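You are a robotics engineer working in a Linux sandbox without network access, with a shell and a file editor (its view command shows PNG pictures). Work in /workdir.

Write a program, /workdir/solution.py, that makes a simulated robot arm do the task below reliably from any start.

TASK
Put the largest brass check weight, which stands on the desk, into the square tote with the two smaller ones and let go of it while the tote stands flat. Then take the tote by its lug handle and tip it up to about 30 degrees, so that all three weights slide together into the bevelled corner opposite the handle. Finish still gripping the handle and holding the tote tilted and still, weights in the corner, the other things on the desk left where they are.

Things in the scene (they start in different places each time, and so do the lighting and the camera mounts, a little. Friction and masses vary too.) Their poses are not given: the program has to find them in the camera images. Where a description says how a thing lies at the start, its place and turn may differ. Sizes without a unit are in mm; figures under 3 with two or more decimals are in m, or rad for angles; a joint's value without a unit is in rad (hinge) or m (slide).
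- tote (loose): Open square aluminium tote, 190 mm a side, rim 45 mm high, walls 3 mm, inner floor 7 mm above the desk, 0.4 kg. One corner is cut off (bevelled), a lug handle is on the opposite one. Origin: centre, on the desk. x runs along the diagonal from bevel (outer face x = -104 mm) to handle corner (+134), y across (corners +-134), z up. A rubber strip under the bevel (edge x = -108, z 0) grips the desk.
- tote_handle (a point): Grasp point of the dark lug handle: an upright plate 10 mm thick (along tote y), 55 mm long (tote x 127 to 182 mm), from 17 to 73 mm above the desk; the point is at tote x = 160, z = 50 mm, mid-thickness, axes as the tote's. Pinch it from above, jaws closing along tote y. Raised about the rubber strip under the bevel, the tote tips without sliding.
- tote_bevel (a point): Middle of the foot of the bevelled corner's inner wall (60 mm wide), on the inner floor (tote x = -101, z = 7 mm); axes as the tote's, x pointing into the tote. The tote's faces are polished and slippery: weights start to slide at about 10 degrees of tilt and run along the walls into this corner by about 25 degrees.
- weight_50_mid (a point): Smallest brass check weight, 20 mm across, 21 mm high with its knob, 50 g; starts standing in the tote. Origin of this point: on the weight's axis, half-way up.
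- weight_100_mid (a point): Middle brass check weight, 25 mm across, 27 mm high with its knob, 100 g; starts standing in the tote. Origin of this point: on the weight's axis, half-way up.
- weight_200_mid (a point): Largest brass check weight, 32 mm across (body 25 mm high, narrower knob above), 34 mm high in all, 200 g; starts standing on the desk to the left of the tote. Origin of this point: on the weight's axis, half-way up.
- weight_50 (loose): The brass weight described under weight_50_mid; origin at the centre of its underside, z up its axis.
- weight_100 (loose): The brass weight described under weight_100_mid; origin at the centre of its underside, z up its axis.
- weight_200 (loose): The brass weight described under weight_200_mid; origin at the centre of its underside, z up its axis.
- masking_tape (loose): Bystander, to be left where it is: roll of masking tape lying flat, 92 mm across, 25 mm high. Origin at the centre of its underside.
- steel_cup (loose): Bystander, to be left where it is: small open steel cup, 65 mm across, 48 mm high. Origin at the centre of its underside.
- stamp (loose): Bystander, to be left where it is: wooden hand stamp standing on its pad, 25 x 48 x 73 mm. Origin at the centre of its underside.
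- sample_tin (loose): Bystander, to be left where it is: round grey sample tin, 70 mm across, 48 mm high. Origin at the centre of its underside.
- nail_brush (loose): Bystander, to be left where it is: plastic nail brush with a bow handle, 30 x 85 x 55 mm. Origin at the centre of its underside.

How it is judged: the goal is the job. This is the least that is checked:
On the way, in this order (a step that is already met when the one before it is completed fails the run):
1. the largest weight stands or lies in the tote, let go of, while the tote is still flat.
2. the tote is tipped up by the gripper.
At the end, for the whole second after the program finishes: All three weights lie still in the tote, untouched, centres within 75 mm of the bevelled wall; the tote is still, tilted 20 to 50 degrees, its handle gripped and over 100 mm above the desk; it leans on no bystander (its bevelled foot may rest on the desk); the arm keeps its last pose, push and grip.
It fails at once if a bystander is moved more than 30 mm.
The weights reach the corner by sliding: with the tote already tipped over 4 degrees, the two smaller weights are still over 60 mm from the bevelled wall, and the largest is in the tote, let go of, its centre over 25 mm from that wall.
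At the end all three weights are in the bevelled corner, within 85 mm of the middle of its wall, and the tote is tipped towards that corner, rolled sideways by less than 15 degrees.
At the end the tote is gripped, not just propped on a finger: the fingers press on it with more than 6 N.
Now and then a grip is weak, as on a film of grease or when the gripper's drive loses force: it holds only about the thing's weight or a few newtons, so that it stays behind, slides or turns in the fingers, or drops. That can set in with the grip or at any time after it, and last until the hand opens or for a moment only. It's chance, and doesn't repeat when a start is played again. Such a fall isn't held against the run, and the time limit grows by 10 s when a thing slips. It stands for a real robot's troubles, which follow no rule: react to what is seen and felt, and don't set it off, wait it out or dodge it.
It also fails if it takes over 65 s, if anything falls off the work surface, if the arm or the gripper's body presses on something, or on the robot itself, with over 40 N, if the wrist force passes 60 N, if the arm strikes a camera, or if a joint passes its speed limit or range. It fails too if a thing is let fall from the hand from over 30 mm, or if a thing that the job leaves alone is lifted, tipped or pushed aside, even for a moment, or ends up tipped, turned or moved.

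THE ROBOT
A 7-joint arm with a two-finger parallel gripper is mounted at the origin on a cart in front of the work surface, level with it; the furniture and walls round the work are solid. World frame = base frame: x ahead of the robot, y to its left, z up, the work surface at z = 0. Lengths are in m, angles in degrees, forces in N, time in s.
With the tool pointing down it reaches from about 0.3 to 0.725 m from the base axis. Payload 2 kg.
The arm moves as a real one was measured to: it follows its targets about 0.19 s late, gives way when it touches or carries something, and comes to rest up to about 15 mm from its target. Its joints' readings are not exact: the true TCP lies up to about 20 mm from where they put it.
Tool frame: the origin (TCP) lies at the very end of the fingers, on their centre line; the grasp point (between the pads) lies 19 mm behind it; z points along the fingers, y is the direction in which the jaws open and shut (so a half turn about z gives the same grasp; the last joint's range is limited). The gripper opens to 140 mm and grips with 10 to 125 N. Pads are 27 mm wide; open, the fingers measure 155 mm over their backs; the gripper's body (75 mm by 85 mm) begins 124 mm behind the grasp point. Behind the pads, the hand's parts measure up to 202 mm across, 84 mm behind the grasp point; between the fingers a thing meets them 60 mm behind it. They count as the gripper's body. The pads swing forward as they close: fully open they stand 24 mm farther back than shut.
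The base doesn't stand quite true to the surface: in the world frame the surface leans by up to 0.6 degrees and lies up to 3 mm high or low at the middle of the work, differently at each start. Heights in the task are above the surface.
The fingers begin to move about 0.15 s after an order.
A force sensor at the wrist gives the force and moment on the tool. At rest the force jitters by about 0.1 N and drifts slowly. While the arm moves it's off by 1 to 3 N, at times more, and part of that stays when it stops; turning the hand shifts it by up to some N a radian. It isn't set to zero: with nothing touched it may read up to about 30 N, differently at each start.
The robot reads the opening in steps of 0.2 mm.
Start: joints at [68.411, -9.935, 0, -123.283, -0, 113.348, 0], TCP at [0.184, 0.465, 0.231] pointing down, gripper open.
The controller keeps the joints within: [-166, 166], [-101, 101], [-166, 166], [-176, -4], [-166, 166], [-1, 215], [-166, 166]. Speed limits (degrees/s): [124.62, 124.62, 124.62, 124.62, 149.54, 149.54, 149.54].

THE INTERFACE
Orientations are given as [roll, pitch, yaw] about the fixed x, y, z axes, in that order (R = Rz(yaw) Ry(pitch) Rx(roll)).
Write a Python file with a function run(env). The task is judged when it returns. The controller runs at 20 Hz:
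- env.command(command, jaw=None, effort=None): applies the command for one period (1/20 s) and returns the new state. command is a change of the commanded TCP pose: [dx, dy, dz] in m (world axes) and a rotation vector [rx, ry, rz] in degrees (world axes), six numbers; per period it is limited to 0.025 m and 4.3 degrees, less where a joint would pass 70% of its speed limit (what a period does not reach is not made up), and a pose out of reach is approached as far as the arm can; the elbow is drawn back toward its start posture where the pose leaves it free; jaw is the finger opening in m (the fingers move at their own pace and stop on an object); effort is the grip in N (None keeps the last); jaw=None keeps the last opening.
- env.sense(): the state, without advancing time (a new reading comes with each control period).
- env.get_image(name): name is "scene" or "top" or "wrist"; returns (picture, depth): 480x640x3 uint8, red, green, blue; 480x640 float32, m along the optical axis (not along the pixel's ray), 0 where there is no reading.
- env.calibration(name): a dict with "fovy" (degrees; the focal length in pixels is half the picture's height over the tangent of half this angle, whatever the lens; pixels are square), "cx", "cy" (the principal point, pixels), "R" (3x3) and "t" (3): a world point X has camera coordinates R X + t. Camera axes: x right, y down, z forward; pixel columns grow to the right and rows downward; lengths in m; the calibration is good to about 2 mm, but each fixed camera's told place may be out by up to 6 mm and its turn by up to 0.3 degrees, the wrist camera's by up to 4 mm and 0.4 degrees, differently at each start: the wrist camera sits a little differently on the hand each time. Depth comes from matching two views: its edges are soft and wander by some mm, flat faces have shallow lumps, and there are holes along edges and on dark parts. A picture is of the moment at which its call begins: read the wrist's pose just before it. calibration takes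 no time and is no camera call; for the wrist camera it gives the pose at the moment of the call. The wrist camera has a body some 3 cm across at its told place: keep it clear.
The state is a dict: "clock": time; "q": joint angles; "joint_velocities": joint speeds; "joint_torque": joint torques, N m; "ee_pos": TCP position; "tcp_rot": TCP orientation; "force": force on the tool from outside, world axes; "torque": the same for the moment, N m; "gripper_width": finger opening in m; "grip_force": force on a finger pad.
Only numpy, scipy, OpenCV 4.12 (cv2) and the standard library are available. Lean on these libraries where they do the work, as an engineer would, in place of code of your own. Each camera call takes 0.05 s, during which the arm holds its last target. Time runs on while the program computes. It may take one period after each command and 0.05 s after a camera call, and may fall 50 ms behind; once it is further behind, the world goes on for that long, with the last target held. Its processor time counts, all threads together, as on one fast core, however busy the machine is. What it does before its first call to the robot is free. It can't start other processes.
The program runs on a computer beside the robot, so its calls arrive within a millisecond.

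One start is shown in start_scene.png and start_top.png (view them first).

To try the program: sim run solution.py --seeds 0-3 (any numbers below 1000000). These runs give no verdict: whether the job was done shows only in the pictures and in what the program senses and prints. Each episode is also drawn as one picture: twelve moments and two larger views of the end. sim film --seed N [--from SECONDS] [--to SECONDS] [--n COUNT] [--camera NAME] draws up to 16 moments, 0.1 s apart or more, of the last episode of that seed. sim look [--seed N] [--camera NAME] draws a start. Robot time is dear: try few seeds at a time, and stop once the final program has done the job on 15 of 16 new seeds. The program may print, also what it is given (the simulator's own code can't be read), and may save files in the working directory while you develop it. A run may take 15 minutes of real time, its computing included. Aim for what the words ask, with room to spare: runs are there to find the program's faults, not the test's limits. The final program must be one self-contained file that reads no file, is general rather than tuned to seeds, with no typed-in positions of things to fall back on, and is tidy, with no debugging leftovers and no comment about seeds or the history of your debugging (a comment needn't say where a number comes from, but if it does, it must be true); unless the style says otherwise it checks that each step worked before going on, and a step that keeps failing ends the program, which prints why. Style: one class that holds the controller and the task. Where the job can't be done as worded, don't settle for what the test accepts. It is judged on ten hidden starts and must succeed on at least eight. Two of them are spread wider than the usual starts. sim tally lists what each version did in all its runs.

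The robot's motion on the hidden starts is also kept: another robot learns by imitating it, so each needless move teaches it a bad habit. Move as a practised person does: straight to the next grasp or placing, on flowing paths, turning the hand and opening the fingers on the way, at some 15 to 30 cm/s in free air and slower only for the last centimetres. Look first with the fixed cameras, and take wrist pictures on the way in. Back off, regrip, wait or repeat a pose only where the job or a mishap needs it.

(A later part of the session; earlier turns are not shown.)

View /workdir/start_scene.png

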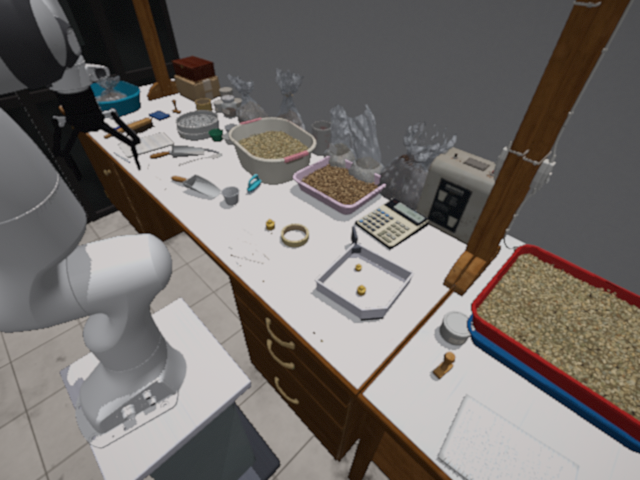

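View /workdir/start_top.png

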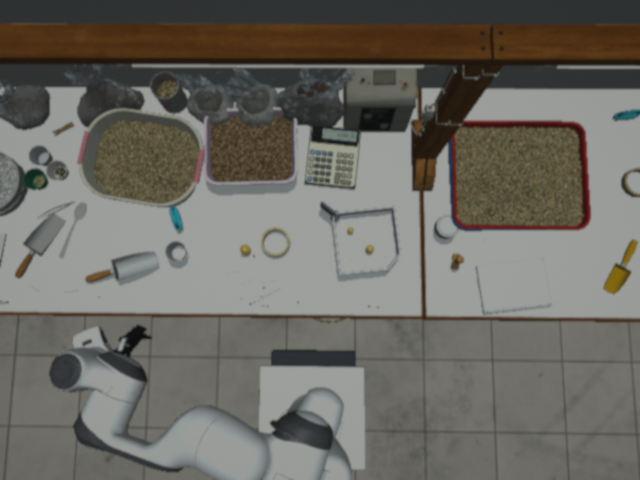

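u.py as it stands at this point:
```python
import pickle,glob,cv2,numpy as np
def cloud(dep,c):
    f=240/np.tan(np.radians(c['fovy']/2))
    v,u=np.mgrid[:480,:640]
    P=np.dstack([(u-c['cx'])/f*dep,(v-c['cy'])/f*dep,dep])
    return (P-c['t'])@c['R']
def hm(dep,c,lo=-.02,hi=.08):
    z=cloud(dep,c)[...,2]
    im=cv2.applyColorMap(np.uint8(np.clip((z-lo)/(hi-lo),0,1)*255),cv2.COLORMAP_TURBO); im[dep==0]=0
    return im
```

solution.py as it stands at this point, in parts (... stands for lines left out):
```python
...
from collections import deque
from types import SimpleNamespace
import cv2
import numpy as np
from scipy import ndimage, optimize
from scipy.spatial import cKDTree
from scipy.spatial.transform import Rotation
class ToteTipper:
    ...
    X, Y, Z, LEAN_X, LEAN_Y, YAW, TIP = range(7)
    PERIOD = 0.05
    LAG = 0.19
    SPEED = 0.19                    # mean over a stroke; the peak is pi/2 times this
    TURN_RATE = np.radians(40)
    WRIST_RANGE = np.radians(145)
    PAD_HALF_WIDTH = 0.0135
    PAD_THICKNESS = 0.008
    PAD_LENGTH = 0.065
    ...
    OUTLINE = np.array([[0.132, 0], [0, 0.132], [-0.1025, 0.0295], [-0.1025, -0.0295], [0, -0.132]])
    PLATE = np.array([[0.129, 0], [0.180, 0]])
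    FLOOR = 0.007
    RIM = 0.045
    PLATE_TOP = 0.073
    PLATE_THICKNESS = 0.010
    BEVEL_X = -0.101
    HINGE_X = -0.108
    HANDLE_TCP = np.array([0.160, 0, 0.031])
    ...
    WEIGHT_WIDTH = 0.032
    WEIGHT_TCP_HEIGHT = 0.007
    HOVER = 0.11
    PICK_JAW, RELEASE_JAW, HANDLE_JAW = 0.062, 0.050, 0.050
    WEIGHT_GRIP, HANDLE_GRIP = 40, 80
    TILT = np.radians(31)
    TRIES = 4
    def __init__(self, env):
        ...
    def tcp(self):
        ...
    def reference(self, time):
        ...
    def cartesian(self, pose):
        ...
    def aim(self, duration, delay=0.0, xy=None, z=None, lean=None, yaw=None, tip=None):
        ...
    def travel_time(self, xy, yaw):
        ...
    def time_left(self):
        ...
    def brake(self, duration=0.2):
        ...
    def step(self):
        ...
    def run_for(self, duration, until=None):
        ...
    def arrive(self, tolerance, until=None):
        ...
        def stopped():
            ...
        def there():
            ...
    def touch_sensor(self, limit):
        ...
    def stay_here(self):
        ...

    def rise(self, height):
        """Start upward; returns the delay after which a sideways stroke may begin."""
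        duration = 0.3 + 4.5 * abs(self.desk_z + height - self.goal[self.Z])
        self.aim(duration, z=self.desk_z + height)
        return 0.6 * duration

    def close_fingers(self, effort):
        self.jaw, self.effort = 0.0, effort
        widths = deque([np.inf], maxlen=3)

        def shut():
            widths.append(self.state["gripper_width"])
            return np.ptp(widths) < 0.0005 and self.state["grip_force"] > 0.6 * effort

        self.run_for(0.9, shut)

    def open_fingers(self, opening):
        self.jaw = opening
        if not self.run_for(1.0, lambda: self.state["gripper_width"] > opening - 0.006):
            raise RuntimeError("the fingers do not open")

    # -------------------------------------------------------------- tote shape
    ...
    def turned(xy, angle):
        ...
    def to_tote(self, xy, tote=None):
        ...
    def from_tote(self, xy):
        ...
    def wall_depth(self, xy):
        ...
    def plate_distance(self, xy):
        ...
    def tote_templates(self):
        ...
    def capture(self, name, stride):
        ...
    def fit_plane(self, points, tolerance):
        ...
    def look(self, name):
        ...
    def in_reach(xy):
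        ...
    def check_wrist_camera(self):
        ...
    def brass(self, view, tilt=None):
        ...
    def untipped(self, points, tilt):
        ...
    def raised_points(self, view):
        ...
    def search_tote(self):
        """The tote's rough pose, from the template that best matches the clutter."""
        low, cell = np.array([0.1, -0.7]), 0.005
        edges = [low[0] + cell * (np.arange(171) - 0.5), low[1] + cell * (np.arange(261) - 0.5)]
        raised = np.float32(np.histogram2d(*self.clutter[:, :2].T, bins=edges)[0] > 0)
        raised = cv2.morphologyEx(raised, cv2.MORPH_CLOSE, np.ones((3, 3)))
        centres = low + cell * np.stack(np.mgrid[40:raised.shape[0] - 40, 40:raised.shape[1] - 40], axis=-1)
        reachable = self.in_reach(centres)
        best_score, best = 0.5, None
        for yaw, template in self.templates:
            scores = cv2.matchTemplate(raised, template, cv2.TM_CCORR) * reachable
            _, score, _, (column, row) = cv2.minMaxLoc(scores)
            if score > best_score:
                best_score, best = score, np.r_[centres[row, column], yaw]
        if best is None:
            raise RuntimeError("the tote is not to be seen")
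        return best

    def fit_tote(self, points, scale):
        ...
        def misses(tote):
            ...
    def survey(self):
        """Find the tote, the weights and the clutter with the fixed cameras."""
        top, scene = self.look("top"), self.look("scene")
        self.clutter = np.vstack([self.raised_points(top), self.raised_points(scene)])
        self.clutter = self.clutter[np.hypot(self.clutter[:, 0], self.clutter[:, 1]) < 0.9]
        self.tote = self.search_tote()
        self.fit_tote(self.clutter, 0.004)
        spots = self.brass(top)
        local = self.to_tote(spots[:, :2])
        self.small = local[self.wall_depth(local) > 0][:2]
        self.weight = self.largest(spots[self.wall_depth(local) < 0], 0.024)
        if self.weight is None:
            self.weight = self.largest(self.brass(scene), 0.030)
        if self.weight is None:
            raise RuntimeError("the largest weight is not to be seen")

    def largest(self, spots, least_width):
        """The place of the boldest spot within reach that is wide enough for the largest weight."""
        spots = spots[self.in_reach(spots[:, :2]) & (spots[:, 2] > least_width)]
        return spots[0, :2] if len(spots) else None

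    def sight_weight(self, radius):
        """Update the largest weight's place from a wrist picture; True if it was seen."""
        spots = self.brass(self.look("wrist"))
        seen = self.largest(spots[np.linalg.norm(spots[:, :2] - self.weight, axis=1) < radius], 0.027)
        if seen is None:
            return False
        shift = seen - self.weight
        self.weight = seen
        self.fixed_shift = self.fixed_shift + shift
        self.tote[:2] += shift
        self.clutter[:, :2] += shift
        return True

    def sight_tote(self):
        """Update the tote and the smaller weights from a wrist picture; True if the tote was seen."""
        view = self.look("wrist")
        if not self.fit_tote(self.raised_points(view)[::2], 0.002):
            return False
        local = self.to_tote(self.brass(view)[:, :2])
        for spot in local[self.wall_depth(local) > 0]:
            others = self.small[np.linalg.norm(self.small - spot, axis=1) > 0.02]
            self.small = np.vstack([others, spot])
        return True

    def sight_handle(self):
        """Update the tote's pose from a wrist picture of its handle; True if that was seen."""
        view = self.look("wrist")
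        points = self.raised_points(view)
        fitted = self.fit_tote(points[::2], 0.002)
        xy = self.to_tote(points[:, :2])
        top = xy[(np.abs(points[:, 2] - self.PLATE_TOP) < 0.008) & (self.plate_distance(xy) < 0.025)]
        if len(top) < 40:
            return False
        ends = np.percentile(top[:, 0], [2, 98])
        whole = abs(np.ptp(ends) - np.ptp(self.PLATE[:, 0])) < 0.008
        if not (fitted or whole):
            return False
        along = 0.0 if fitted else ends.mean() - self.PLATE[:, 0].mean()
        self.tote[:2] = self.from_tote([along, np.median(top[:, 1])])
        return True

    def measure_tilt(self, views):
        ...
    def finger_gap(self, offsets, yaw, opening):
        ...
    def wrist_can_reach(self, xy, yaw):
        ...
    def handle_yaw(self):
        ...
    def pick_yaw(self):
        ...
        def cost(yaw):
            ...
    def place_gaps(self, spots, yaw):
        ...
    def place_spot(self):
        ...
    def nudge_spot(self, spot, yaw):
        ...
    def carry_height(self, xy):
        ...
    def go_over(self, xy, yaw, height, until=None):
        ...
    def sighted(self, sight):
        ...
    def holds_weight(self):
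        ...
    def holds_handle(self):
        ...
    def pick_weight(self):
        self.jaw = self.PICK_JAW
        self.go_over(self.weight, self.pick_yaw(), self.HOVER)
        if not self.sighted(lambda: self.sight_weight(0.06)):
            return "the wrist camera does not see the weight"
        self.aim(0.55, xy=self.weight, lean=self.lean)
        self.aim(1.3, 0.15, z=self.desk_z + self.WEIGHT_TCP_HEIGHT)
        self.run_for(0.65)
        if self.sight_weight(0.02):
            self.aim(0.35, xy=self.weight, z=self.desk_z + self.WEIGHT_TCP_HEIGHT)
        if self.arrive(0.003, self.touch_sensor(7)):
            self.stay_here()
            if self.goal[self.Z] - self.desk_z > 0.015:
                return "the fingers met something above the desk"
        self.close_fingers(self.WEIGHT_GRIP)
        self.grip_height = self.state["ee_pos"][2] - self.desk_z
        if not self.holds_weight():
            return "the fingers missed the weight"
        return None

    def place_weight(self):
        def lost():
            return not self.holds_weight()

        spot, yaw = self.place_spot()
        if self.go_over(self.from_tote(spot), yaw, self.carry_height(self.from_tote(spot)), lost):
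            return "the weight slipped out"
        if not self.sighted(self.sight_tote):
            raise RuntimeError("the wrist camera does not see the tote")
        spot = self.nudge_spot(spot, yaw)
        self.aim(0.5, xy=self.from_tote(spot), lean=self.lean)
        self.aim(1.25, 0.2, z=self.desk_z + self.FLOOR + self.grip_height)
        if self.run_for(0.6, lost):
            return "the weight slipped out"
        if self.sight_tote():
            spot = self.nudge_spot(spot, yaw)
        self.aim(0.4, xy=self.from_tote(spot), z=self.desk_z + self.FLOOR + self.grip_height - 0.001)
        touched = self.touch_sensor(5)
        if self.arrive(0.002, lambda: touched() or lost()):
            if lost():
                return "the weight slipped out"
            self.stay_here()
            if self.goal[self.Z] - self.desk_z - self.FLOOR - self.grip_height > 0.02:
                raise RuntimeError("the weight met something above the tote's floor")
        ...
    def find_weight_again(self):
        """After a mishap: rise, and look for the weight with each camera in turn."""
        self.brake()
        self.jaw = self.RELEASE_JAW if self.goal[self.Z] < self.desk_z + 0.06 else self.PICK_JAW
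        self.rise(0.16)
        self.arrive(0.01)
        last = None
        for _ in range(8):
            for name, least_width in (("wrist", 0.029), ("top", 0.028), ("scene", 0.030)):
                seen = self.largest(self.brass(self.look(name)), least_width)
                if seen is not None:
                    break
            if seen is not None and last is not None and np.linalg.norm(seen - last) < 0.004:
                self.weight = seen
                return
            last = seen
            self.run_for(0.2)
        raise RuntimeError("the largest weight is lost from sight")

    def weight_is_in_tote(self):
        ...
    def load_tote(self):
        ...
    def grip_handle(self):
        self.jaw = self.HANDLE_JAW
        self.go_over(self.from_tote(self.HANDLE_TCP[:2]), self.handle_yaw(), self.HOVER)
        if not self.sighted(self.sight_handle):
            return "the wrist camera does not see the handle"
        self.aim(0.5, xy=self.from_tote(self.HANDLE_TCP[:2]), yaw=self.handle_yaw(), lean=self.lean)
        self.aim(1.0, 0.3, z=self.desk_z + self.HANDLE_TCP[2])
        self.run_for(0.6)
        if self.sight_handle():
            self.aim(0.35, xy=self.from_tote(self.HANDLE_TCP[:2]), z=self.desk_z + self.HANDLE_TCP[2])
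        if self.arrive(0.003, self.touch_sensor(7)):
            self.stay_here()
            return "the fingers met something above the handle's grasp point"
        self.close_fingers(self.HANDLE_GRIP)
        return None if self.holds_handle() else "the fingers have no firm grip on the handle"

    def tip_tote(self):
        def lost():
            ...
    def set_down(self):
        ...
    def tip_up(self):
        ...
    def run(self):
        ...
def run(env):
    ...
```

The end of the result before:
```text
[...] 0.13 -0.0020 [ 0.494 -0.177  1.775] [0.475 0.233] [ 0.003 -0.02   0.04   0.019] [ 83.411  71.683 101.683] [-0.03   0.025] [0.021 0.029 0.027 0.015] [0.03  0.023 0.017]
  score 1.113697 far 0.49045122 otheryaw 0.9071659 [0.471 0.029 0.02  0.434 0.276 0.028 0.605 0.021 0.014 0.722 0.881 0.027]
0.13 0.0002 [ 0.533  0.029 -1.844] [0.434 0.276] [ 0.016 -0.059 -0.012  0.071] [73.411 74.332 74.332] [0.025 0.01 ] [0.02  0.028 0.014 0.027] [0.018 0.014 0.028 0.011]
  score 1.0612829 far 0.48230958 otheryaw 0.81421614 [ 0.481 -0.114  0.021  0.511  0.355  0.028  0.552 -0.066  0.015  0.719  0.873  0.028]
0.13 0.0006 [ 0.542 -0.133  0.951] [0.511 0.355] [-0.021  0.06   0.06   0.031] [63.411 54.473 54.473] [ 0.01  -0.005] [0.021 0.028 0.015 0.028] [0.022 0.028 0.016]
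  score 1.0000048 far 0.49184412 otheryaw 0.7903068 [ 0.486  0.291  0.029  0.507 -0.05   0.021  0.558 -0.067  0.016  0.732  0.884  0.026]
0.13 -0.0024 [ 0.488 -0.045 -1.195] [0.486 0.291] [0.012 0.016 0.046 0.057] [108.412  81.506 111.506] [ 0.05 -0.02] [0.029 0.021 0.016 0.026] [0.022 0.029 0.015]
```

```bash
cd /workdir; sed -i 's/self.wall_depth(local) < 0\], 0.024)/self.wall_depth(local) < 0], 0.021)/; s/self.largest(self.brass(scene), 0.030)/self.largest(self.brass(scene), 0.026)/; s/("top", 0.028), ("scene", 0.030)/("top", 0.024), ("scene", 0.026)/; s/best_score, best = 0.5, None/best_score, best = 0.6, None/' solution.py
cat > wrap.txt <<'E'

import pickle, time as _t
np.set_printoptions(precision=4,suppress=True,linewidth=170)
class Rec:
    def __init__(s,e): s.e=e; s.log=[]; s.ims=[]; s.T=None
    def sense(s): return s.e.sense()
    def calibration(s,n): return s.e.calibration(n)
    def get_image(s,n):
        st=s.e.sense(); c=s.e.calibration(n); r=s.e.get_image(n); s.ims.append((n,st,c,r)); return r
    def command(s,c,jaw=None,effort=None):
        st=s.e.command(c,jaw=jaw,effort=effort); T=s.T
        s.log.append((st,np.array(c),jaw,T.reference(T.time),T.trim_pos.copy(),T.desk_z)); return st
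def _trace(n):
    f=getattr(ToteTipper,n)
    def g(self,*a,**k):
        r=f(self,*a,**k); s=self.state
        x=''
        if n=='sight_weight': x=f'w {self.weight} dz {self.desk_z:.4f} lean {np.degrees(self.lean).round(1)}'
        if n in('sight_tote','sight_handle','survey'): x=f'tote {self.tote} dz {self.desk_z:.4f} lean {np.degrees(self.lean).round(1)} small {self.small.ravel().round(3)}'
        if n in('close_fingers','open_fingers'): x=f"width {s['gripper_width']:.4f} F {s['grip_force']:.1f} err {s['ee_pos']-self.goal[:3]}"
        if n=='brass':
            if len(a)>1 or VERB: print('     brass',r.round(3).tolist())
        else: print(f"{s['clock']:.2f} {n} {r} h {s['ee_pos'][2]-self.desk_z:.3f} {x}")
        return r
    setattr(ToteTipper,n,g)
VERB=False
for _n in 'survey sight_weight sight_tote sight_handle close_fingers open_fingers stay_here measure_tilt brass find_weight_again'.split(): _trace(_n)
def run(env):
    e=Rec(env); T=ToteTipper(e); e.T=T
    try: T.run()
    finally:
        tag='%d'%(abs(T.history[0][1][0]*1e7+T.camera_shift*1e8)%100000)
        print('tag',tag)
        pickle.dump((e.log,e.ims),open('/workdir/data/r_%s.pkl'%tag,'wb'))
E
cat > mk.sh <<'E'
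cat solution.py wrap.txt > dev.py
E
sh mk.sh; sim run dev.py --seeds 0
```

```text
seed 0: ran (41.83 s, 0.08 s of it while the program computed)
  peaks (forces smoothed over 0.04 s; joint_speed as a share of its limit): {'wrist_N': 7.91, 'joint_speed': 0.46}
  printed:
    0.10 survey None h 0.230 tote [ 0.5131 -0.0366 -1.9563] dz 0.0000 lean [0. 0.] small [-0.003 -0.042  0.088 -0.004]
    1.83 sight_weight False h 0.124 w [0.4949 0.2458] dz 0.0102 lean [-0.1 -1.8]
    2.18 sight_weight True h 0.104 w [0.5045 0.243 ] dz 0.0104 lean [-0.3 -1.7]
    2.88 sight_weight True h 0.091 w [0.5045 0.2423] dz 0.0106 lean [-0.4 -1.7]
    4.18 close_fingers None h 0.006 width 0.0291 F 40.0 err [ 0.0002  0.0006 -0.001 ]
    5.78 sight_tote True h 0.084 tote [ 0.5265 -0.0437 -1.9409] dz 0.0090 lean [-0.7 -1.5] small [ 0.089 -0.009 -0.001 -0.047]
    6.43 sight_tote True h 0.088 tote [ 0.5243 -0.0461 -1.9431] dz 0.0088 lean [-0.8 -1.3] small [ 0.088 -0.01  -0.002 -0.049]
    7.38 stay_here None h 0.013 
    7.63 open_fingers None h 0.013 width 0.0491 F 0.0 err [ 0.0044 -0.0009 -0.0003]
    8.68 sight_handle True h 0.121 tote [ 0.5213 -0.0479 -1.9413] dz 0.0083 lean [-1.  -1.1] small [ 0.088 -0.01  -0.002 -0.049]
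    9.33 sight_handle True h 0.109 tote [ 0.5189 -0.0465 -1.9413] dz 0.0076 lean [-1. -1.] small [ 0.088 -0.01  -0.002 -0.049]
    11.23 close_fingers None h 0.032 width 0.0078 F 78.7 err [ 0.0028 -0.0014  0.0006]
    14.48 measure_tilt None h 0.164 
    14.5 s: the tote did not follow the hand
    17.33 open_fingers None h 0.041 width 0.0497 F 0.0 err [-0.0028 -0.0062  0.0098]
    17.98 sight_handle True h 0.088 tote [ 0.5098 -0.0519 -1.9261] dz 0.0078 lean [-1. -1.] small [ 0.088 -0.01  -0.002 -0.049]
    18.63 sight_handle True h 0.111 tote [ 0.5098 -0.0502 -1.9261] dz 0.0077 lean [-1.  -0.9] small [ 0.088 -0.01  -0.002 -0.049]
    19.88 close_fingers None h 0.027 width 0.0083 F 77.8 err [ 0.001  -0.0011 -0.0044]
    23.13 measure_tilt None h 0.163 
    23.1 s: the tote did not follow the hand
    25.98 open_fingers None h 0.039 width 0.0497 F 0.0 err [-0.0034 -0.0045  0.0082]
    26.63 sight_handle True h 0.089 tote [ 0.5002 -0.0527 -1.9121] dz 0.0078 lean [-1. -1.] small [ 0.088 -0.01  -0.002 -0.049]
    27.28 sight_handle True h 0.110 tote [ 0.4978 -0.0534 -1.9023] dz 0.0076 lean [-1.  -0.9] small [ 0.088 -0.01  -0.002 -0.049]
    28.53 close_fingers None h 0.026 width 0.0083 F 77.8 err [ 0.0008 -0.0006 -0.0049]
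    31.78 measure_tilt None h 0.164 
    31.8 s: the tote did not follow the hand
    34.63 open_fingers None h 0.042 width 0.0497 F 0.0 err [ 0.0011 -0.0047  0.0105]
    35.28 sight_handle True h 0.088 tote [ 0.494  -0.0605 -1.9118] dz 0.0076 lean [-1. -1.] small [ 0.088 -0.01  -0.002 -0.049]
    35.93 sight_handle True h 0.112 tote [ 0.4937 -0.0592 -1.9118] dz 0.0075 lean [-1.  -0.9] small [ 0.088 -0.01  -0.002 -0.049]
    37.18 close_fingers None h 0.027 width 0.0083 F 77.8 err [ 0.0012 -0.001  -0.0041]
    40.43 measure_tilt 0.8377580409572782 h 0.163 
         brass []
         brass []
    done: tote at 48 degrees, no weight seen outside the corner
    tag 7933
seed 0 drawn, picture: /workdir/pics/film_12_0.png
1 run
```

View /workdir/pics/film_12_0.png

```bash
cd /workdir; cat > show.py <<'E'
from u import *
import sys
np.set_printoptions(precision=1,suppress=True,linewidth=170)
log,ims=pickle.load(open('data/r_%s.pkl'%sys.argv[1],'rb'))
a,b=float(sys.argv[2]),float(sys.argv[3]); k=int(sys.argv[4]) if len(sys.argv)>4 else 3
for s,c,j,ref,tr,dz in log[::k]:
    if a<=s['clock']<=b: print('%.2f'%s['clock'],s['ee_pos']*1000,'ref',ref[:3]*1000,'%.1f'%np.degrees(ref[6]),'trim',tr*1000,'F',s['force']-log[0][0]['force'],(s['torque']-log[0][0]['torque'])*10,'w %.1f g %.1f'%(s['gripper_width']*1000,s['grip_force']))
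o=[np.hstack([r[0][...,::-1],hm(r[1],c,-.02,.2)]) for n,s,c,r in ims if a<=s['clock']<=b][:10]
if len(o)%2:o.append(o[0]*0)
if o: cv2.imwrite('m.png',cv2.resize(np.vstack([np.hstack(o[i:i+2]) for i in range(0,len(o),2)]),None,fx=.75,fy=.75))
E
python3 show.py 7933 1.5 17.5
```

View /workdir/m.png

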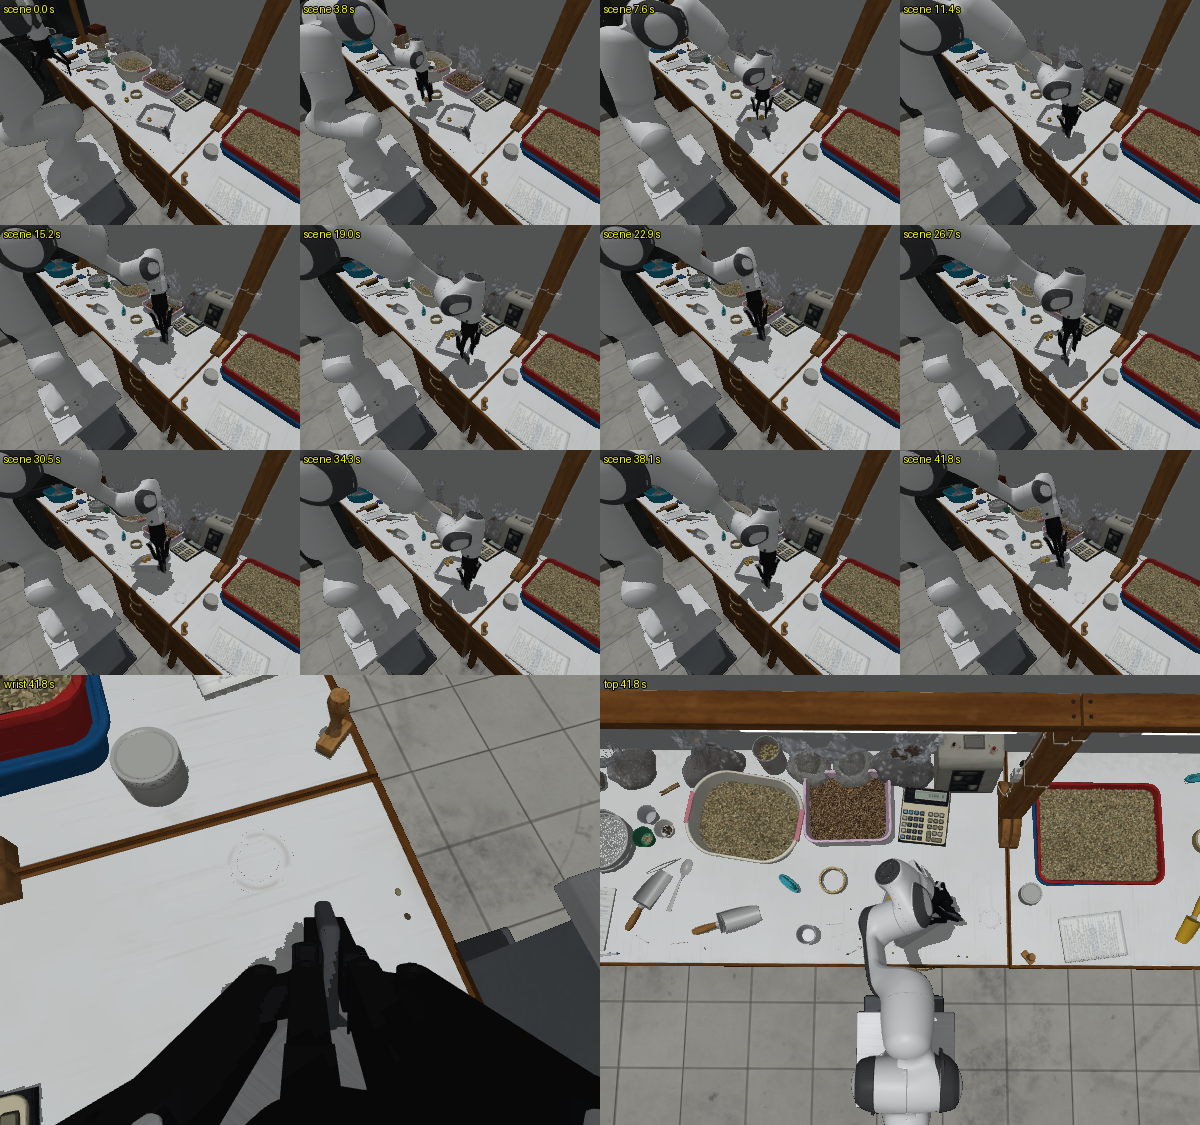

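```text
1.63 [384.8 315.3 155.1] ref [430.6 291.  134.9] 0.0 trim [-1.1  1.7 -0.2] F [ 4.9 -2.3  1.4] [-2.8  0.1  0.1] w 62.0 g 0.0
1.78 [415.1 290.4 138.8] ref [457.4 272.1 124.5] 0.0 trim [ 1.5  4.  -1.7] F [ 3.1 -2.6 -0.8] [-3.2  1.   0.3] w 62.0 g 0.0
1.98 [451.8 264.9 122.7] ref [477.8 257.8 116.6] 0.0 trim [ 4.7  7.  -1.6] F [ 6.3 -4.6 -0.7] [-3.8  0.3  0.5] w 62.0 g 0.0
2.13 [470.3 256.8 115.8] ref [490.5 248.9 111.7] 0.0 trim [ 7.6  9.4 -0.9] F [ 5.4 -3.7 -0.2] [-2.8  1.3  0.6] w 62.0 g 0.0
2.33 [490.5 250.  110.4] ref [495.6 245.6 110. ] 0.0 trim [ 8.7 10.3 -0. ] F [ 6.7 -3.6 -0.5] [-3.3  0.7  0.5] w 62.0 g 0.0
2.48 [498.6 247.4 108.3] ref [499.  244.6 108.7] 0.0 trim [8.2 9.5 0.6] F [ 6.  -4.7 -0.7] [-3.1  1.1  0.6] w 62.0 g 0.0
2.63 [501.9 246.8 107.7] ref [502.8 243.5 101.8] 0.0 trim [6.4 8.9 1.4] F [ 5.8 -4.5 -0.2] [-3.1  1.8  0.6] w 62.0 g 0.0
2.78 [505.3 247.7 105.6] ref [504.5 243.   90. ] 0.0 trim [4.7 7.7 1.8] F [ 6.5 -4.2 -0.6] [-2.8  1.8  0.7] w 62.0 g 0.0
2.98 [507.9 246.9  93.2] ref [504.5 243.   74.8] 0.0 trim [3.2 5.8 0.7] F [ 6.  -4.7  0.2] [-2.8  2.   0.7] w 62.0 g 0.0
3.13 [507.  244.8  79.4] ref [504.5 242.6  58.3] 0.0 trim [ 1.8  4.4 -1.3] F [ 5.8 -4.6 -0.1] [-2.9  2.   0.8] w 62.0 g 0.0
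3.28 [505.9 242.7  63.2] ref [504.5 242.3  42.4] 0.0 trim [ 0.8  3.8 -1.9] F [ 6.  -4.6  0.1] [-2.7  2.3  0.7] w 62.0 g 0.0
3.43 [504.3 241.2  45.8] ref [504.5 242.3  29.3] 0.0 trim [ 0.4  4.  -2. ] F [ 5.6 -4.5  0.1] [-2.8  2.4  0.8] w 62.0 g 0.0
3.58 [503.3 240.9  31. ] ref [504.5 242.3  20.7] 0.0 trim [ 0.7  4.6 -1.5] F [ 5.8 -4.7 -0.4] [-2.8  2.4  0.8] w 62.0 g 0.0
3.73 [503.3 241.4  21.1] ref [504.5 242.3  17.6] 0.0 trim [ 1.2  5.2 -0.9] F [ 6.  -4.4 -0.8] [-2.7  2.3  0.7] w 62.0 g 0.0
3.88 [503.7 242.   16.6] ref [504.5 242.3  17.6] 0.0 trim [ 1.7  5.4 -0.3] F [ 6.  -4.8 -0.4] [-2.7  2.2  0.8] w 62.0 g 0.0
4.03 [504.  242.5  16.3] ref [504.5 242.3  17.6] 0.0 trim [2.  5.5 0.3] F [ 5.5 -4.2  0.2] [-2.8  2.4  0.9] w 39.6 g 0.0
4.18 [504.7 242.8  16.6] ref [504.5 242.3  17.6] 0.0 trim [2.1 5.3 0.8] F [ 5.2 -5.1  0.4] [-4.7  4.   0.8] w 29.1 g 40.0
4.33 [504.7 242.8  16.6] ref [504.5 242.3  27.4] 0.0 trim [2.  5.  1.3] F [ 5.6 -4.7  1. ] [-4.4  3.3  0.7] w 29.1 g 40.1
4.48 [505.3 243.5  18. ] ref [504.5 242.3  51.9] 0.0 trim [1.8 4.7 2. ] F [ 5.6 -4.3 -3.2] [-3.5  3.   0.8] w 28.9 g 39.8
4.63 [507.  246.2  31. ] ref [504.6 241.3  78.7] 0.0 trim [1.1 3.8 5.8] F [ 6.3 -4.2 -3.8] [-3.5  2.6  0.8] w 28.9 g 39.8
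4.78 [508.3 248.5  59.5] ref [505.9 229.8  94.5] 0.0 trim [-0.2  1.6 12.2] F [ 5.5 -4.1 -2.5] [-2.5  2.4  0.7] w 28.9 g 39.8
4.93 [509.7 241.5  89.6] ref [508.6 206.6  95.6] 0.0 trim [-2.  -1.5 16.4] F [ 6.1 -2.1 -0.5] [-1.9  3.   0.7] w 28.9 g 39.8
5.08 [513.2 220.2 105.8] ref [512.5 173.6  95.6] 0.0 trim [-4.1 -4.8 15.4] F [ 5.6 -2.6 -1.4] [-1.6  2.3  0.7] w 28.9 g 39.8
5.23 [516.2 183.9 105.9] ref [517.2 133.4  95.6] 0.0 trim [-6.6 -7.  10.4] F [ 6.1 -3.7 -1.6] [-2.   1.6  0.7] w 28.9 g 39.8
5.38 [515.7 138.3  99.2] ref [522.3  89.6  95.6] 0.0 trim [-8.1 -6.2  6.7] F [ 4.9 -2.1 -2.3] [-2.5  1.2  0.4] w 28.9 g 39.8
5.53 [516.4  92.4  94.1] ref [527.5  45.7  95.6] 0.0 trim [-7.3 -2.8  6. ] F [ 4.7 -2.8 -1.9] [-2.9  1.   0.3] w 28.9 g 39.8
5.68 [520.4  50.   92.8] ref [532.2   5.6  95.6] 0.0 trim [-5.   1.1  7. ] F [ 4.6 -1.4 -1.3] [-2.9  1.1  0.2] w 28.9 g 39.8
5.88 [526.2   0.4  94. ] ref [536.2 -27.6  95.6] 0.0 trim [-2.4  3.9  8.2] F [ 3.5 -3.4 -0.7] [-3.9  0.6  0.4] w 28.9 g 39.8
6.03 [527.3 -24.3  94.7] ref [540.2 -52.   95.6] 0.0 trim [0.8 4.3 8.8] F [ 2.9 -0.9 -2. ] [-2.   1.4  0.2] w 28.9 g 39.8
6.18 [530.5 -43.7  98. ] ref [543.4 -65.   93.1] 0.0 trim [4.6 4.4 8.8] F [ 1.8 -0.9 -1.1] [-1.9  1.8  0.4] w 28.9 g 39.8
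6.33 [536.  -59.9  99.8] ref [544.4 -66.8  85.7] 0.0 trim [8.2 3.  7.3] F [ 1.7 -1.4 -0.8] [-2.4  1.3  0.4] w 28.9 g 39.8
6.53 [540.9 -67.3  90.6] ref [544.3 -66.9  74.5] 0.0 trim [11.   2.2  4.5] F [ 1.5 -1.3 -1.6] [-1.8  1.   0.3] w 28.9 g 39.8
6.68 [543.1 -66.4  78.5] ref [543.2 -68.   60.5] 0.0 trim [12.2  2.3  2.2] F [ 3.  -0.2 -1.5] [-1.   1.   0.4] w 28.9 g 39.8
6.83 [545.1 -66.   64.3] ref [542.2 -69.1  46.2] 0.0 trim [12.4  1.9  1.8] F [ 2.2 -0.3 -1.7] [-0.9  1.1  0.3] w 28.9 g 39.8
6.98 [546.5 -67.9  49.4] ref [542.1 -69.2  34.1] 0.0 trim [11.3  1.2  1.9] F [ 2.  -0.1 -1.9] [-1.2  1.2  0. ] w 28.9 g 39.8
7.13 [547.2 -70.1  36.1] ref [542.1 -69.2  25.3] 0.0 trim [9.2 1.  2.2] F [ 1.7 -0.  -1.5] [-1.3  0.9  0.2] w 28.9 g 39.8
7.28 [546.4 -70.9  26. ] ref [542.1 -69.2  21. ] 0.0 trim [7.  1.6 2.7] F [ 2.5 -0.4 -2.5] [-1.4  0.8  0.1] w 28.9 g 39.8
7.43 [546.  -70.7  21.9] ref [542.1 -69.2  21.7] 0.0 trim [5.3 2.4 3.1] F [ 2.3 -0.4 -1.1] [-1.3  0.9  0.2] w 28.9 g 39.8
7.58 [546.5 -70.3  21.6] ref [542.1 -69.2  21.7] 0.0 trim [3.4 3.  3. ] F [ 2.4 -0.4  0.1] [-1.5  1.3  0.2] w 39.0 g 0.0
7.73 [546.3 -69.5  20.7] ref [542.1 -69.2  26. ] 0.0 trim [1.5 3.4 3.2] F [ 2.3  0.2 -0. ] [-1.3  1.   0.2] w 50.0 g 0.0
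7.88 [546.3 -68.7  21.7] ref [542.1 -69.2  46.7] 0.0 trim [-0.3  3.4  3.7] F [ 2.  -0.2 -0.5] [-1.5  1.8  0.2] w 50.0 g 0.0
8.03 [549.3 -67.7  33.9] ref [542.1 -69.2  76.7] 0.0 trim [-2.8  3.1  5.1] F [ 2.3 -0.8 -1.4] [-1.8  1.3  0.3] w 50.0 g 0.0
8.18 [547.4 -65.2  60.3] ref [539.1 -74.2 104.1] 0.0 trim [-5.8  2.   8.3] F [ 1.9  0.4 -0.3] [-1.8  1.9  0.3] w 50.0 g 0.0
8.33 [543.  -67.9  94.6] ref [525.9 -96.  118.2] 0.0 trim [-7.7  0.2 11.4] F [ 2.9 -0.9  1.6] [-0.8  1.1  0.1] w 50.0 g 0.0
8.48 [533.2 -85.3 121.5] ref [ 506.1 -128.8  118.8] 0.0 trim [-8.6 -1.4 11.6] F [2.1 0.9 2.7] [0.  1.  0.2] w 50.0 g 0.0
8.63 [ 516.  -120.1  130. ] ref [ 485.7 -162.7  118.8] 0.0 trim [-10.3  -2.6   8. ] F [ 2.1 -1.1  0.1] [-0.8  1.2  0.2] w 50.0 g 0.0
8.83 [ 482.6 -169.5  123. ] ref [ 470.6 -187.4  118.8] 0.0 trim [-11.4  -1.3   3.8] F [-0.3 -1.3 -0.9] [-3.4  2.2  0.2] w 50.0 g 0.0
8.98 [ 465.5 -187.9  118.4] ref [ 464.7 -196.1  118.8] 0.0 trim [-9.7  1.   2.6] F [-0.6 -1.   0.7] [-2.3  1.7  0.1] w 50.0 g 0.0
9.13 [ 457.8 -194.2  116.9] ref [ 463.7 -196.9  116.8] 0.0 trim [-6.   2.3  3.1] F [-0.5 -0.3  0.2] [-2.   1.6  0.2] w 50.0 g 0.0
9.28 [ 458.6 -193.   116.7] ref [ 463.4 -197.1  107.1] 0.0 trim [-2.8  1.4  4. ] F [-0.1  0.3  0.7] [-1.1  1.   0.1] w 50.0 g 0.0
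9.48 [ 461.  -190.5  111.5] ref [ 462.9 -196.8   91.2] 0.0 trim [-1.1 -0.8  3.7] F [-0.1  0.5  0.5] [-0.5  1.   0.2] w 50.0 g 0.0
9.63 [ 461.2 -192.3  101.3] ref [ 461.5 -195.9   72.2] 0.0 trim [-0.  -3.6  0.9] F [0.6 0.2 1. ] [-0.4  1.2  0.2] w 50.0 g 0.0
9.78 [ 459.7 -195.7   82.5] ref [ 461.  -195.7   55. ] 0.0 trim [ 0.9 -5.1 -1.7] F [-0.4  0.3  0.2] [-0.6  1.1  0.2] w 50.0 g 0.0
9.93 [ 457.9 -198.6   60.7] ref [ 461.  -195.7   42.9] 0.0 trim [ 1.9 -4.7 -3.5] F [-1.2  0.8 -0.9] [-0.4  1.2  0.3] w 50.0 g 0.0
10.08 [ 457.7 -200.1   43.4] ref [ 461.  -195.7   38.6] 0.0 trim [ 3.4 -3.1 -3.6] F [ 0.   1.1 -0.8] [-0.2  0.9  0.2] w 50.0 g 0.0
10.23 [ 458.6 -199.1   34.4] ref [ 461.  -195.7   38.6] 0.0 trim [ 4.8 -1.2 -2.3] F [-0.6  0.4 -0.9] [-0.3  0.8  0.2] w 50.0 g 0.0
10.38 [ 459.9 -197.2   33.3] ref [ 461.  -195.7   38.6] 0.0 trim [ 5.7  0.1 -0. ] F [-0.5  0.3 -0.2] [-0.2  0.8  0.2] w 50.0 g 0.0
10.53 [ 460.8 -195.9   33.4] ref [ 461.  -195.7   38.6] 0.0 trim [6.1 0.5 2.3] F [-0.1  0.6 -0.2] [-0.2  1.   0.2] w 50.0 g 0.0
10.68 [ 461.8 -195.7   34. ] ref [ 461.  -195.7   38.6] 0.0 trim [6.  0.6 4.6] F [0.2 0.4 0.3] [-0.3  0.9  0.2] w 50.0 g 0.0
10.83 [ 462.9 -196.2   35.6] ref [ 461.  -195.7   38.6] 0.0 trim [5.5 0.7 6.4] F [-0.4  0.2  0.2] [-0.3  1.1  0.2] w 50.0 g 0.0
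10.98 [ 463.9 -196.9   37.6] ref [ 461.  -195.7   38.6] 0.0 trim [4.5 1.  7.5] F [ 0.2  0.4 -0.3] [-0.4  1.2  0.3] w 40.1 g 0.0
11.13 [ 464.  -197.1   39.1] ref [ 461.  -195.7   38.6] 0.0 trim [3.  1.6 7.6] F [-0.4  0.9 -1.5] [5.2 6.  3.7] w 7.8 g 78.7
11.28 [ 463.7 -197.    39.1] ref [ 461.  -195.7   38.6] 0.0 trim [2.  2.1 7.4] F [ 0.1 -0.2 -2.7] [-0.7  4.   1.4] w 7.8 g 78.7
11.43 [ 463.7 -197.    39. ] ref [ 461.  -195.7   38.6] 0.5 trim [1.5 2.4 7.4] F [-0.2 -0.1 -1.8] [-2.1  4.7  1.8] w 7.8 g 78.8
11.58 [ 463.7 -196.9   39.1] ref [ 461.  -195.7   38.6] 1.4 trim [1.  2.6 7.3] F [-0.8 -2.1 -2.3] [-7.8  6.8  1.7] w 7.8 g 78.8
11.73 [ 463.6 -196.8   39.8] ref [ 461.  -195.7   38.6] 2.7 trim [0.6 2.9 7.7] F [-0.3 -2.4 -3.2] [-7.3  4.5 -1.2] w 7.8 g 78.9
11.88 [ 464.1 -196.3   44. ] ref [ 461.  -195.7   38.6] 4.5 trim [0.1 3.2 8.5] F [-0.5 -3.2 -3.5] [-8.   2.1 -1.4] w 7.8 g 78.9
12.03 [ 463.9 -194.8   52.1] ref [ 461.  -195.7   38.6] 6.7 trim [-0.3  3.6  9.5] F [-0.2 -3.3 -4.4] [-8.9  0.8 -2.3] w 7.8 g 78.8
12.18 [ 463.8 -192.5   62.3] ref [ 461.  -195.7   38.6] 9.1 trim [-0.6  3.9 10.4] F [ 0.6 -2.3 -4.8] [-8.1 -1.1 -3. ] w 7.8 g 78.7
12.33 [ 464.1 -187.8   73.1] ref [ 461.  -195.7   38.6] 11.8 trim [-0.7  4.  11.2] F [ 0.7 -1.2 -4.9] [-5.3 -1.8 -2.5] w 7.8 g 78.6
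12.48 [ 464.9 -181.8   84.6] ref [ 461.  -195.7   38.6] 14.6 trim [-0.8  3.7 12. ] F [ 0.5 -0.8 -5.7] [-3.  -3.2 -2.3] w 7.8 g 78.6
12.63 [ 466.  -176.3   97. ] ref [ 461.  -195.7   38.6] 17.4 trim [-0.7  2.9 12.9] F [-0.2 -0.8 -6.3] [-0.6 -4.3 -2.1] w 7.8 g 78.6
12.78 [ 467.4 -171.3  109.4] ref [ 461.  -195.7   38.6] 20.1 trim [-0.6  1.9 13.7] F [ 0.1 -0.8 -7.2] [ 1.9 -5.8 -1.8] w 7.8 g 78.6
12.93 [ 469.2 -166.3  121.4] ref [ 461.  -195.7   38.6] 22.7 trim [-0.5  0.9 14.6] F [ 0.7 -1.2 -8.1] [ 4.3 -7.1 -1.4] w 7.8 g 78.6
13.08 [ 470.6 -160.7  133.2] ref [ 461.  -195.7   38.6] 25.1 trim [-0.2 -0.1 15.3] F [ 2.4  1.2 -8.9] [ 11.8 -10.1  -1. ] w 7.8 g 78.7
13.23 [ 472.7 -153.8  145.1] ref [ 461.  -195.7   38.6] 27.1 trim [ 0.1 -1.3 15.9] F [ 0.2  1.  -6.6] [16.6 -6.8 -0.3] w 7.8 g 80.1
13.38 [ 473.9 -148.6  156.2] ref [ 461.  -195.7   38.6] 28.8 trim [ 0.4 -2.7 16. ] F [ 0.3  0.4 -9.5] [13.2 -6.8 -0. ] w 7.8 g 79.9
13.53 [ 473.7 -146.3  162.7] ref [ 461.  -195.7   38.6] 30.0 trim [ 0.9 -3.9 15.8] F [-0.2  1.3 -9.6] [17.1 -7.8 -0.1] w 7.8 g 79.9
13.68 [ 475.5 -143.8  166.9] ref [ 461.  -195.7   38.6] 30.7 trim [ 1.7 -4.9 15.8] F [ 0.1  0.6 -9. ] [18.8 -7.4  0.4] w 7.8 g 80.0
13.83 [ 477.2 -142.4  169.9] ref [ 461.  -195.7   38.6] 31.0 trim [ 2.3 -5.7 15.9] F [-1.   0.3 -8.9] [19.8 -6.8  0.6] w 7.8 g 80.0
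13.98 [ 478.4 -141.8  171.3] ref [ 461.  -195.7   38.6] 31.0 trim [ 2.8 -6.3 16. ] F [-1.2  0.7 -8.1] [20.2 -6.2  0.7] w 7.8 g 80.0
14.13 [ 479.  -141.8  171.6] ref [ 461.  -195.7   38.6] 31.0 trim [ 3.  -6.5 16.1] F [-1.1  0.8 -8.7] [21.  -5.7  0.8] w 7.8 g 80.1
14.28 [ 479.1 -141.9  171.7] ref [ 461.  -195.7   38.6] 31.0 trim [ 3.  -6.5 16.1] F [-1.4  0.9 -8.6] [21.4 -5.4  0.9] w 7.8 g 80.1
14.43 [ 479.1 -141.9  171.7] ref [ 461.  -195.7   38.6] 31.0 trim [ 3.  -6.5 16.1] F [-1.2  0.4 -9. ] [21.1 -5.5  0.8] w 7.8 g 80.1
14.68 [ 479.1 -141.9  171.8] ref [ 461.  -195.7   38.6] 30.4 trim [ 3.  -6.5 16.1] F [-1.3  1.  -8.9] [21.7 -5.8  0.8] w 7.8 g 80.0
14.83 [ 478.6 -143.5  171.7] ref [ 461.  -195.7   38.6] 28.8 trim [ 3.  -6.5 16.1] F [-1.5  1.5 -9.1] [23.7 -5.5  1. ] w 7.8 g 80.1
14.98 [ 477.9 -149.6  170.7] ref [ 461.  -195.7   38.6] 26.2 trim [ 3.  -6.5 16.1] F [-2.   1.7 -8.2] [22.8 -2.8  1.2] w 7.8 g 80.1
15.13 [ 477.8 -157.   162.8] ref [ 461.  -195.7   38.6] 22.9 trim [ 3.  -6.5 16.1] F [-3.8  1.6 -4.8] [22.3  2.   1.9] w 7.8 g 80.5
15.28 [ 476.1 -165.2  150.5] ref [ 461.  -195.7   38.6] 19.0 trim [ 3.  -6.5 16.1] F [-2.3  2.1 -4.5] [23.   2.6  2.9] w 7.8 g 80.6
15.43 [ 472.7 -173.7  134.5] ref [ 461.  -195.7   38.6] 14.8 trim [ 3.  -6.5 16.1] F [-2.   1.9 -4.4] [21.6  2.2  3.5] w 7.8 g 80.5
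15.58 [ 468.7 -181.2  116.7] ref [ 461.  -195.7   38.6] 10.8 trim [ 3.  -6.5 16.1] F [-1.7  1.5 -4.2] [19.6  1.2  3.9] w 7.8 g 80.5
15.73 [ 464.  -186.5   99.6] ref [ 461.  -195.7   38.6] 7.0 trim [ 3.  -6.5 16.1] F [ 0.1  2.7 -4.9] [13.8 -0.3  3. ] w 7.8 g 80.1
15.88 [ 459.6 -191.1   83.7] ref [ 461.  -195.7   38.6] 3.9 trim [ 3.  -6.5 16.1] F [ 0.2  2.3 -5.8] [7. 0. 2.] w 7.8 g 80.0
16.03 [ 456.8 -194.6   68.7] ref [ 461.  -195.7   38.6] 1.6 trim [ 3.  -6.5 16.1] F [ 0.2  1.6 -4.8] [3.6 0.7 1.9] w 7.8 g 80.0
16.18 [ 455.5 -196.8   56.9] ref [ 461.  -195.7   38.6] 0.3 trim [ 3.  -6.5 16.1] F [-0.5  1.2 -4.3] [1.3 1.7 2.4] w 7.8 g 80.0
16.33 [ 455.1 -198.1   49.7] ref [ 461.  -195.7   38.6] 0.0 trim [ 3.  -6.5 16.1] F [-0.8  1.8 -4. ] [1.2 2.1 2.7] w 7.8 g 80.0
16.48 [ 455.2 -198.7   47.1] ref [ 461.  -195.7   38.6] 0.0 trim [ 3.  -6.5 16.1] F [-0.2  1.8 -4.1] [0.8 2.2 2.6] w 7.8 g 80.1
16.63 [ 455.4 -198.8   47.1] ref [ 461.  -195.7   38.6] 0.0 trim [ 3.  -6.5 16.1] F [-0.5  1.8 -3.9] [-0.4  2.8  2.4] w 7.8 g 80.1
16.78 [ 455.5 -198.8   47.1] ref [ 461.  -195.7   38.6] 0.0 trim [ 3.  -6.5 16.1] F [-0.6  1.9 -4. ] [-0.3  2.9  2.6] w 7.8 g 80.0
16.93 [ 455.4 -198.8   47.1] ref [ 461.  -195.7   38.6] 0.0 trim [ 3.  -6.5 16.1] F [-0.3  1.9 -3.9] [-0.5  2.9  2.6] w 7.8 g 80.1
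17.08 [ 455.4 -198.8   47. ] ref [ 461.  -195.7   38.6] 0.0 trim [ 3.  -6.5 16.1] F [-0.4  1.9 -4. ] [-0.7  3.   2.9] w 7.8 g 80.0
17.23 [ 457.2 -200.    47.8] ref [ 461.  -195.7   38.6] 0.0 trim [ 3.  -6.5 16.1] F [0.  0.1 0.4] [-0.7  0.4  0.1] w 30.2 g 0.0
17.38 [ 458.3 -202.5   48.5] ref [ 461.  -195.7   39.7] 0.0 trim [ 3.4 -5.6 14.6] F [ 0.1 -0.2 -0.1] [-1.   0.8  0.1] w 50.0 g 0.0
```

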